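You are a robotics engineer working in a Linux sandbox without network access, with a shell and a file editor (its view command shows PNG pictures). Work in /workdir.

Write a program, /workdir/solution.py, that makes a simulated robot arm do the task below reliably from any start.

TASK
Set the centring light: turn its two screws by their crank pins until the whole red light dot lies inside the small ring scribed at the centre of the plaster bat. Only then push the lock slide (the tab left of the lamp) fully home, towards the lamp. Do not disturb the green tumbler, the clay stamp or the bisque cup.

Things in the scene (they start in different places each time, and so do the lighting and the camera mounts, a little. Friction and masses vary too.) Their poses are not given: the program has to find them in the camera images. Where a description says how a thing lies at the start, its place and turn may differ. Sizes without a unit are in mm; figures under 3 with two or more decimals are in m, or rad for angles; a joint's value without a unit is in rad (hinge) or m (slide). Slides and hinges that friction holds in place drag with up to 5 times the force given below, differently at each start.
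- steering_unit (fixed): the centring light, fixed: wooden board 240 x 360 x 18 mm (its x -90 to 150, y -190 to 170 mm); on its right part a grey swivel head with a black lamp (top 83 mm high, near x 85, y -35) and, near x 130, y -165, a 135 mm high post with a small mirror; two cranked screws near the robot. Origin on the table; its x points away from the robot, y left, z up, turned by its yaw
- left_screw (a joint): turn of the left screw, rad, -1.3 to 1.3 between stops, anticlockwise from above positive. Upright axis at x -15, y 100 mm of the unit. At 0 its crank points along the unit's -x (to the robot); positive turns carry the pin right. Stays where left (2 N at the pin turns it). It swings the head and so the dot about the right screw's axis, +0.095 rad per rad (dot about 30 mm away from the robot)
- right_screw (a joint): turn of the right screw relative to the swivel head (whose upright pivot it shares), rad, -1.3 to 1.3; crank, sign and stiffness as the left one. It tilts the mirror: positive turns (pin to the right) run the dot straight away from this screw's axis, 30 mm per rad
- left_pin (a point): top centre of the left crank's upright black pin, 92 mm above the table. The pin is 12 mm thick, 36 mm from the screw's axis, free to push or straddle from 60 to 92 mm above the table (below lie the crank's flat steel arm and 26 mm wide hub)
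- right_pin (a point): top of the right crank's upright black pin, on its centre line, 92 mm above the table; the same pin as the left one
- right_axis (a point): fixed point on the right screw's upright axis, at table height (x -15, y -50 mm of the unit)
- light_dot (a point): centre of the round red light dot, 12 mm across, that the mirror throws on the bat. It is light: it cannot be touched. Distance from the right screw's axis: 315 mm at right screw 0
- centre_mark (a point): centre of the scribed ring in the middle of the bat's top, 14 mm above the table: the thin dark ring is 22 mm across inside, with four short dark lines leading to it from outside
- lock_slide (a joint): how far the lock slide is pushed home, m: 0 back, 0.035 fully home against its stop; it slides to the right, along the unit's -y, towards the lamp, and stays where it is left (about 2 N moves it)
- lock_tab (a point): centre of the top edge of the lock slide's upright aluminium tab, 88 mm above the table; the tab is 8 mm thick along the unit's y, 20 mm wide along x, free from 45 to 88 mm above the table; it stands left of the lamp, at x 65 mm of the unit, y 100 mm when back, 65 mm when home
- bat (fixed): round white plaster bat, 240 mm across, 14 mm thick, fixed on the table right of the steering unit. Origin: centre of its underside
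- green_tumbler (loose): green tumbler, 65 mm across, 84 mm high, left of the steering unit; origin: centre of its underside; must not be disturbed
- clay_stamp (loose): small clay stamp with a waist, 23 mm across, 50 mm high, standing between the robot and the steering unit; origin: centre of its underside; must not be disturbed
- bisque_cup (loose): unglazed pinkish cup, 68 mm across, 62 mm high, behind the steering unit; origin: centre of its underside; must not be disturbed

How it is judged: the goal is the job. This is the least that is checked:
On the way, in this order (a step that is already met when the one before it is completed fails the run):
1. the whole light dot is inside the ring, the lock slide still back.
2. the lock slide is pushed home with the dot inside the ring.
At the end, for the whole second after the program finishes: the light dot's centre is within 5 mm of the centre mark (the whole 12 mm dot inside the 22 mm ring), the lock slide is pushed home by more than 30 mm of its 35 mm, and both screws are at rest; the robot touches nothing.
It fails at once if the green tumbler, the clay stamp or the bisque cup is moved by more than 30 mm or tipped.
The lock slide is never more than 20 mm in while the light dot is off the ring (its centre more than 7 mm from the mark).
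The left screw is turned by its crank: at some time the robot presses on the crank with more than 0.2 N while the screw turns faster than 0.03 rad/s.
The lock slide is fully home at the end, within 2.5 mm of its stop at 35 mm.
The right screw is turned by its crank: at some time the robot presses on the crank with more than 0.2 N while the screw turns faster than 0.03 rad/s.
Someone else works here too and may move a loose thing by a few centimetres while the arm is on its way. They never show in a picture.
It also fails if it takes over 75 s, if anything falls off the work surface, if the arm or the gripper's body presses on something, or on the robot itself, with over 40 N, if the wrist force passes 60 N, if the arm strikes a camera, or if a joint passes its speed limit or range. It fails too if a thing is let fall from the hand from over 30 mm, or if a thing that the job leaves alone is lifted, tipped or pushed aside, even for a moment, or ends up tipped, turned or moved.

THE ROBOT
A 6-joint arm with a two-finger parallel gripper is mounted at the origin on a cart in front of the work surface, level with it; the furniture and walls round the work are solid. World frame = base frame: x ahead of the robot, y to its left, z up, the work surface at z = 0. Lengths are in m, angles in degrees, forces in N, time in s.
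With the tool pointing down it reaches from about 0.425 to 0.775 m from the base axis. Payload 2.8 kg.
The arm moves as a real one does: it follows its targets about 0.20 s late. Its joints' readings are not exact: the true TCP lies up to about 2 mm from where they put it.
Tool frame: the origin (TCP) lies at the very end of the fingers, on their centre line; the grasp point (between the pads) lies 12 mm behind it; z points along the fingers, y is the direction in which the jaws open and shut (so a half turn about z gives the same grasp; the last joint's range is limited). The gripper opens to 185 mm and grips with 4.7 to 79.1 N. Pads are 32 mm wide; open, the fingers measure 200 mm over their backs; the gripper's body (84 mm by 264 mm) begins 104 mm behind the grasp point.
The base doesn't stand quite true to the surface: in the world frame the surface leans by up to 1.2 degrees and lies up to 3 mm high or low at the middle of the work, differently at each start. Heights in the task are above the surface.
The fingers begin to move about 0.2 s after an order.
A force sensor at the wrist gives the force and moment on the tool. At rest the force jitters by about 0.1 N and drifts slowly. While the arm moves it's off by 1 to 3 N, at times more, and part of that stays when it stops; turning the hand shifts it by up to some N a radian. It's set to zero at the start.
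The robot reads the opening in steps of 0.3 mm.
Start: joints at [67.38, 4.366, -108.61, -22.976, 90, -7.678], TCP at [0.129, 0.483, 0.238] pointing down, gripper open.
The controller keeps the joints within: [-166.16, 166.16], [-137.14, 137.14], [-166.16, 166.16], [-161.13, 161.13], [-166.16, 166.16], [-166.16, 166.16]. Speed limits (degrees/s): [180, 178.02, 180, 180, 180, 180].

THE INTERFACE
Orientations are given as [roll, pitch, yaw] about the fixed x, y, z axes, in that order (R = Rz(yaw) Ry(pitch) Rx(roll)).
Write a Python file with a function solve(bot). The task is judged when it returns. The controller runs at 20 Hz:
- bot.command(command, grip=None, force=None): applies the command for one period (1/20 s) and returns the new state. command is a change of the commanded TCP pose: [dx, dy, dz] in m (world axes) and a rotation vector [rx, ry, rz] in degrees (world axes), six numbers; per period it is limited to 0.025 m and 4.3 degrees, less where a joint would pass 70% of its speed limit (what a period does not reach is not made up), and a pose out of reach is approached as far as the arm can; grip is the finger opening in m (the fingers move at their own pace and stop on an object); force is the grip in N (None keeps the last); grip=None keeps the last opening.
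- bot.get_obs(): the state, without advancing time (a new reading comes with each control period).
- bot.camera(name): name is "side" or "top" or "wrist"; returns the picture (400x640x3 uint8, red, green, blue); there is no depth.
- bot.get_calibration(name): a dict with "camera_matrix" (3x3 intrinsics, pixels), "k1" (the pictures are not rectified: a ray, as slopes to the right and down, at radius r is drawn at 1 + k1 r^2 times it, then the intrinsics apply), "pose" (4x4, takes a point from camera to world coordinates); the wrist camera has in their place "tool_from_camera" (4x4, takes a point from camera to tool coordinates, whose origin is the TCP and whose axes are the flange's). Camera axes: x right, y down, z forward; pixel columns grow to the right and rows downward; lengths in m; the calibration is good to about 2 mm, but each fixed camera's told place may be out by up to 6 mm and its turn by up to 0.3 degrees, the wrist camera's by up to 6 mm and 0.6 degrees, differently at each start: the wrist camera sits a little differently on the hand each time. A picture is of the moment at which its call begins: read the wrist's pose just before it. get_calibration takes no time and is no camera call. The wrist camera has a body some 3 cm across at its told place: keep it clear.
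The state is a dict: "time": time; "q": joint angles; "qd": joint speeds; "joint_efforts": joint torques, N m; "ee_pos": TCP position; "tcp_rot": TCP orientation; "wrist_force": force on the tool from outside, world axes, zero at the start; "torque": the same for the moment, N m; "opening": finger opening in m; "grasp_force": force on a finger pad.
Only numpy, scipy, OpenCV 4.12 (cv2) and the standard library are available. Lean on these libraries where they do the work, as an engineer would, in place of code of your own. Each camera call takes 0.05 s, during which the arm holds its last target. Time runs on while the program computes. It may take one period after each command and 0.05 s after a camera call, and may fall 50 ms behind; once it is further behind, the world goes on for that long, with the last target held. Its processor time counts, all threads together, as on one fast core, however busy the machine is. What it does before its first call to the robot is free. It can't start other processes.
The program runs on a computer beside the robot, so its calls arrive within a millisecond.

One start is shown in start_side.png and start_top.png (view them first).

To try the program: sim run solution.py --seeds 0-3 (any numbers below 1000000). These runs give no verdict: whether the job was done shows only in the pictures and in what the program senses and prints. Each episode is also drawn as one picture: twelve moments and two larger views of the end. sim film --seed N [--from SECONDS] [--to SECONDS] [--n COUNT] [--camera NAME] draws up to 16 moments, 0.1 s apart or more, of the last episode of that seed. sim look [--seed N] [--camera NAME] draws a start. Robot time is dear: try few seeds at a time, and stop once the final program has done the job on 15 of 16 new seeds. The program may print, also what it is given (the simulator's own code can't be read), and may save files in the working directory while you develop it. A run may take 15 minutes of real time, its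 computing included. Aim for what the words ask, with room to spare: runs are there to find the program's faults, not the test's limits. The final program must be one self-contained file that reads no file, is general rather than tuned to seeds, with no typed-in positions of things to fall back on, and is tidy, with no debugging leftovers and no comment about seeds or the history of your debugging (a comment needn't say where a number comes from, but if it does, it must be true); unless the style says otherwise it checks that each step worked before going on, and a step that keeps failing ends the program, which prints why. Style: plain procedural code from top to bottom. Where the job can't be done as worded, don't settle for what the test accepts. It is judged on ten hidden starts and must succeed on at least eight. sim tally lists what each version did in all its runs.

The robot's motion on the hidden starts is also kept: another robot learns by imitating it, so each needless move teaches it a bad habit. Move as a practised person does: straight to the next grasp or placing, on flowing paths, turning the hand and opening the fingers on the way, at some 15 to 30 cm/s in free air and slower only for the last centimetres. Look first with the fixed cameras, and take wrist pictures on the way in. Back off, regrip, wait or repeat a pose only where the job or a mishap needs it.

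View /workdir/start_side.png

View /workdir/start_top.png

```bash
cd /workdir; ls -la; sim --help; sim run --help; sim look --help; sim film --help; python3 -V; nproc
```

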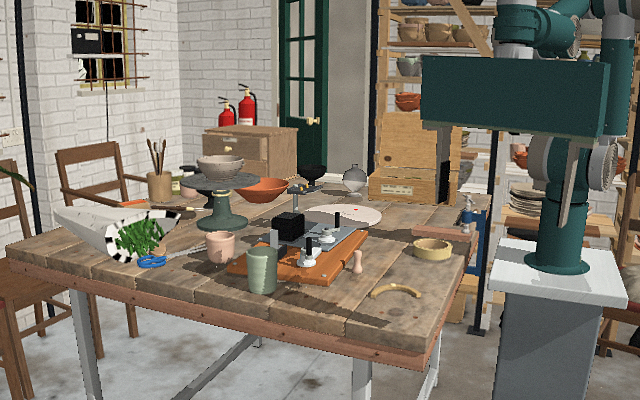

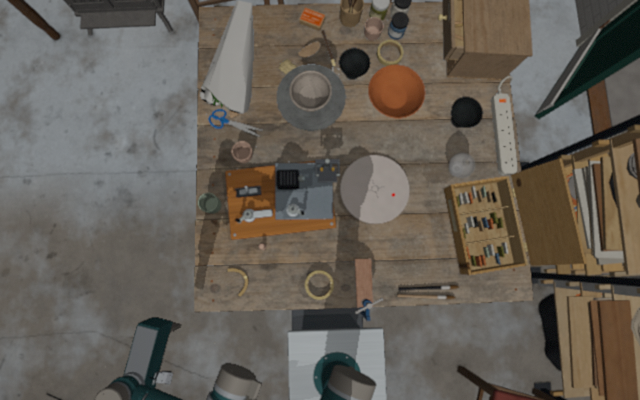

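```text
total 816
drwxr-xr-x  3 agent agent   4096 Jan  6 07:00 .
drwxr-xr-x 23 root  root    4096 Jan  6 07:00 ..
drwxr-xr-x  2 agent agent   4096 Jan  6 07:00 pics
-rw-r--r--  1 agent agent 490334 Jan  1  1970 start_side.png
-rw-r--r--  1 agent agent 330790 Jan  1  1970 start_top.png
usage: sim [-h] {run,look,film,tally} ...

positional arguments:
  {run,look,film,tally}

options:
  -h, --help            show this help message and exit
usage: sim run [-h] [--seeds SEEDS] [--film] program

positional arguments:
  program

options:
  -h, --help     show this help message and exit
  --seeds SEEDS
  --film
usage: sim look [-h] [--seed SEED] [--camera CAMERA]

options:
  -h, --help       show this help message and exit
  --seed SEED
  --camera CAMERA
usage: sim film [-h] [--seed SEED] [--from START] [--to STOP] [--n N]
                [--camera CAMERA]

options:
  -h, --help       show this help message and exit
  --seed SEED
  --from START
  --to STOP
  --n N
  --camera CAMERA
Python 3.13.15
4
```

```bash
cd /workdir; mkdir -p d; cat > probe0.py <<'E'
import numpy as np, cv2, pickle, time
def solve(bot):
    D={}
    for n in ("side","top","wrist"):
        D[n]=(bot.camera(n),bot.get_calibration(n))
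        print(n,D[n][1])
    D['obs']=bot.get_obs(); print(D['obs'])
    pickle.dump(D,open('d/s_%d.pkl'%(time.time()*1000),'wb'))
E
sim run probe0.py --seeds 0-1; ls d pics
```

```text
seed 0: ran (1.45 s)
  peaks (forces smoothed over 0.04 s; joint_speed as a share of its limit): {'wrist_N': 0.02, 'joint_speed': 0.0}
  printed:
    side {'camera_matrix': array([[518.39386802,   0.        , 333.43070188],
           [  0.        , 518.39386802, 203.49718767],
           [  0.        ,   0.        ,   1.        ]]), 'k1': -0.14537394170103557, 'pose': array([[-0.92249917, -0.08792179,  0.37585242,  0.06137508],
           [-0.38556808,  0.25589049, -0.88648594,  1.25346172],
           [-0.01823562, -0.96269924, -0.2699586 ,  0.44340535],
           [ 0.        ,  0.        ,  0.        ,  1.        ]])}
    top {'camera_matrix': array([[410.0785225 ,   0.        , 311.0006583 ],
           [  0.        , 410.0785225 , 196.82009345],
           [  0.        ,   0.        ,   1.        ]]), 'k1': -0.04761472269421216, 'pose': array([[ 2.63514608e-03, -9.90760293e-01,  1.35599033e-01,
             4.04176019e-01],
           [-9.99955533e-01, -1.38288108e-03,  9.32842381e-03,
             8.47404329e-02],
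           [-9.05471457e-03, -1.35617585e-01, -9.90719881e-01,
             1.38780257e+00],
           [ 0.00000000e+00,  0.00000000e+00,  0.00000000e+00,
             1.00000000e+00]])}
    wrist {'camera_matrix': array([[304.06820699,   0.        , 317.79896158],
           [  0.        , 304.06820699, 202.32348982],
           [  0.        ,   0.        ,   1.        ]]), 'k1': 0.012232622925063767, 'tool_from_camera': array([[-1.91896030e-03, -9.78586912e-01, -2.05825101e-01,
             6.64728174e-02],
           [ 9.99997581e-01, -2.09906961e-03,  6.56705066e-04,
             1.19775746e-02],
           [-1.07468420e-03, -2.05823343e-01,  9.78588574e-01,
            -2.09970052e-01],
           [ 0.00000000e+00,  0.00000000e+00,  0.00000000e+00,
             1.00000000e+00]])}
    {'time': 0.15, 'q': array([  67.37898632,    4.39753659, -108.65748931,  -22.94429583,
             89.99954469,   -7.67499559]), 'qd': array([ 0.03091243, -0.08971984, -0.0976213 ,  0.05707618,  0.06067619,
           -0.02643626]), 'joint_efforts': array([ 1.84468185e-02, -2.90593387e+01,  1.79823704e+01, -5.36866935e+00,
           -2.55309884e-02, -2.45278189e-02]), 'ee_pos': array([0.12872808, 0.48264781, 0.23771559]), 'tcp_rot': array([-1.79985663e+02,  1.09798913e-01,  7.50539961e+01]), 'wrist_force': array([-0.00576737,  0.08015924, -0.05202567]), 'torque': array([ 0.01228724, -0.00476453, -0.00409757]), 'grasp_force': 0.0, 'opening': 0.184704}
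seed 1: ran (1.45 s)
  peaks (forces smoothed over 0.04 s; joint_speed as a share of its limit): {'wrist_N': 0.02, 'joint_speed': 0.0}
  printed:
    side {'camera_matrix': array([[518.39386802,   0.        , 333.43070188],
           [  0.        , 518.39386802, 203.49718767],
           [  0.        ,   0.        ,   1.        ]]), 'k1': -0.14537394170103557, 'pose': array([[-0.92917689, -0.1133323 ,  0.35183248,  0.08633117],
           [-0.36953743,  0.26290652, -0.89124758,  1.26381323],
           [ 0.00850809, -0.95814193, -0.28616719,  0.45736022],
           [ 0.        ,  0.        ,  0.        ,  1.        ]])}
    top {'camera_matrix': array([[410.0785225 ,   0.        , 311.0006583 ],
           [  0.        , 410.0785225 , 196.82009345],
           [  0.        ,   0.        ,   1.        ]]), 'k1': -0.04761472269421216, 'pose': array([[-0.0191136 , -0.99528902,  0.09504962,  0.4263532 ],
           [-0.99979961,  0.01846085, -0.00774208,  0.09101114],
           [ 0.00595091, -0.09517855, -0.99544243,  1.38293051],
           [ 0.        ,  0.        ,  0.        ,  1.        ]])}
    wrist {'camera_matrix': array([[304.06820699,   0.        , 317.79896158],
           [  0.        , 304.06820699, 202.32348982],
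           [  0.        ,   0.        ,   1.        ]]), 'k1': 0.012232622925063767, 'tool_from_camera': array([[-1.91896030e-03, -9.78586912e-01, -2.05825101e-01,
             6.64726081e-02],
           [ 9.99997581e-01, -2.09906961e-03,  6.56705066e-04,
             1.19777590e-02],
           [-1.07468420e-03, -2.05823343e-01,  9.78588574e-01,
            -2.09974304e-01],
           [ 0.00000000e+00,  0.00000000e+00,  0.00000000e+00,
             1.00000000e+00]])}
    {'time': 0.15, 'q': array([  67.38037427,    4.39720707, -108.65944056,  -22.94411572,
             89.9976442 ,   -7.67782854]), 'qd': array([-0.0634089 , -0.10235987, -0.07383846, -0.18208243, -0.08671772,
            0.12986435]), 'joint_efforts': array([-3.95591571e-01, -2.85187812e+01,  1.81586295e+01, -5.39028402e+00,
           -2.34843770e-02,  4.49806267e-02]), 'ee_pos': array([0.12871958, 0.48263447, 0.23770187]), 'tcp_rot': array([-1.79987300e+02,  1.11837796e-01,  7.50582175e+01]), 'wrist_force': array([ 0.04698524, -0.02432996,  0.00388712]), 'torque': array([-0.0045481 ,  0.00426814, -0.00389059]), 'grasp_force': 0.0, 'opening': 0.184704}
2 run
d:
s_1799218860908.pkl
s_1799218861023.pkl

pics:
```

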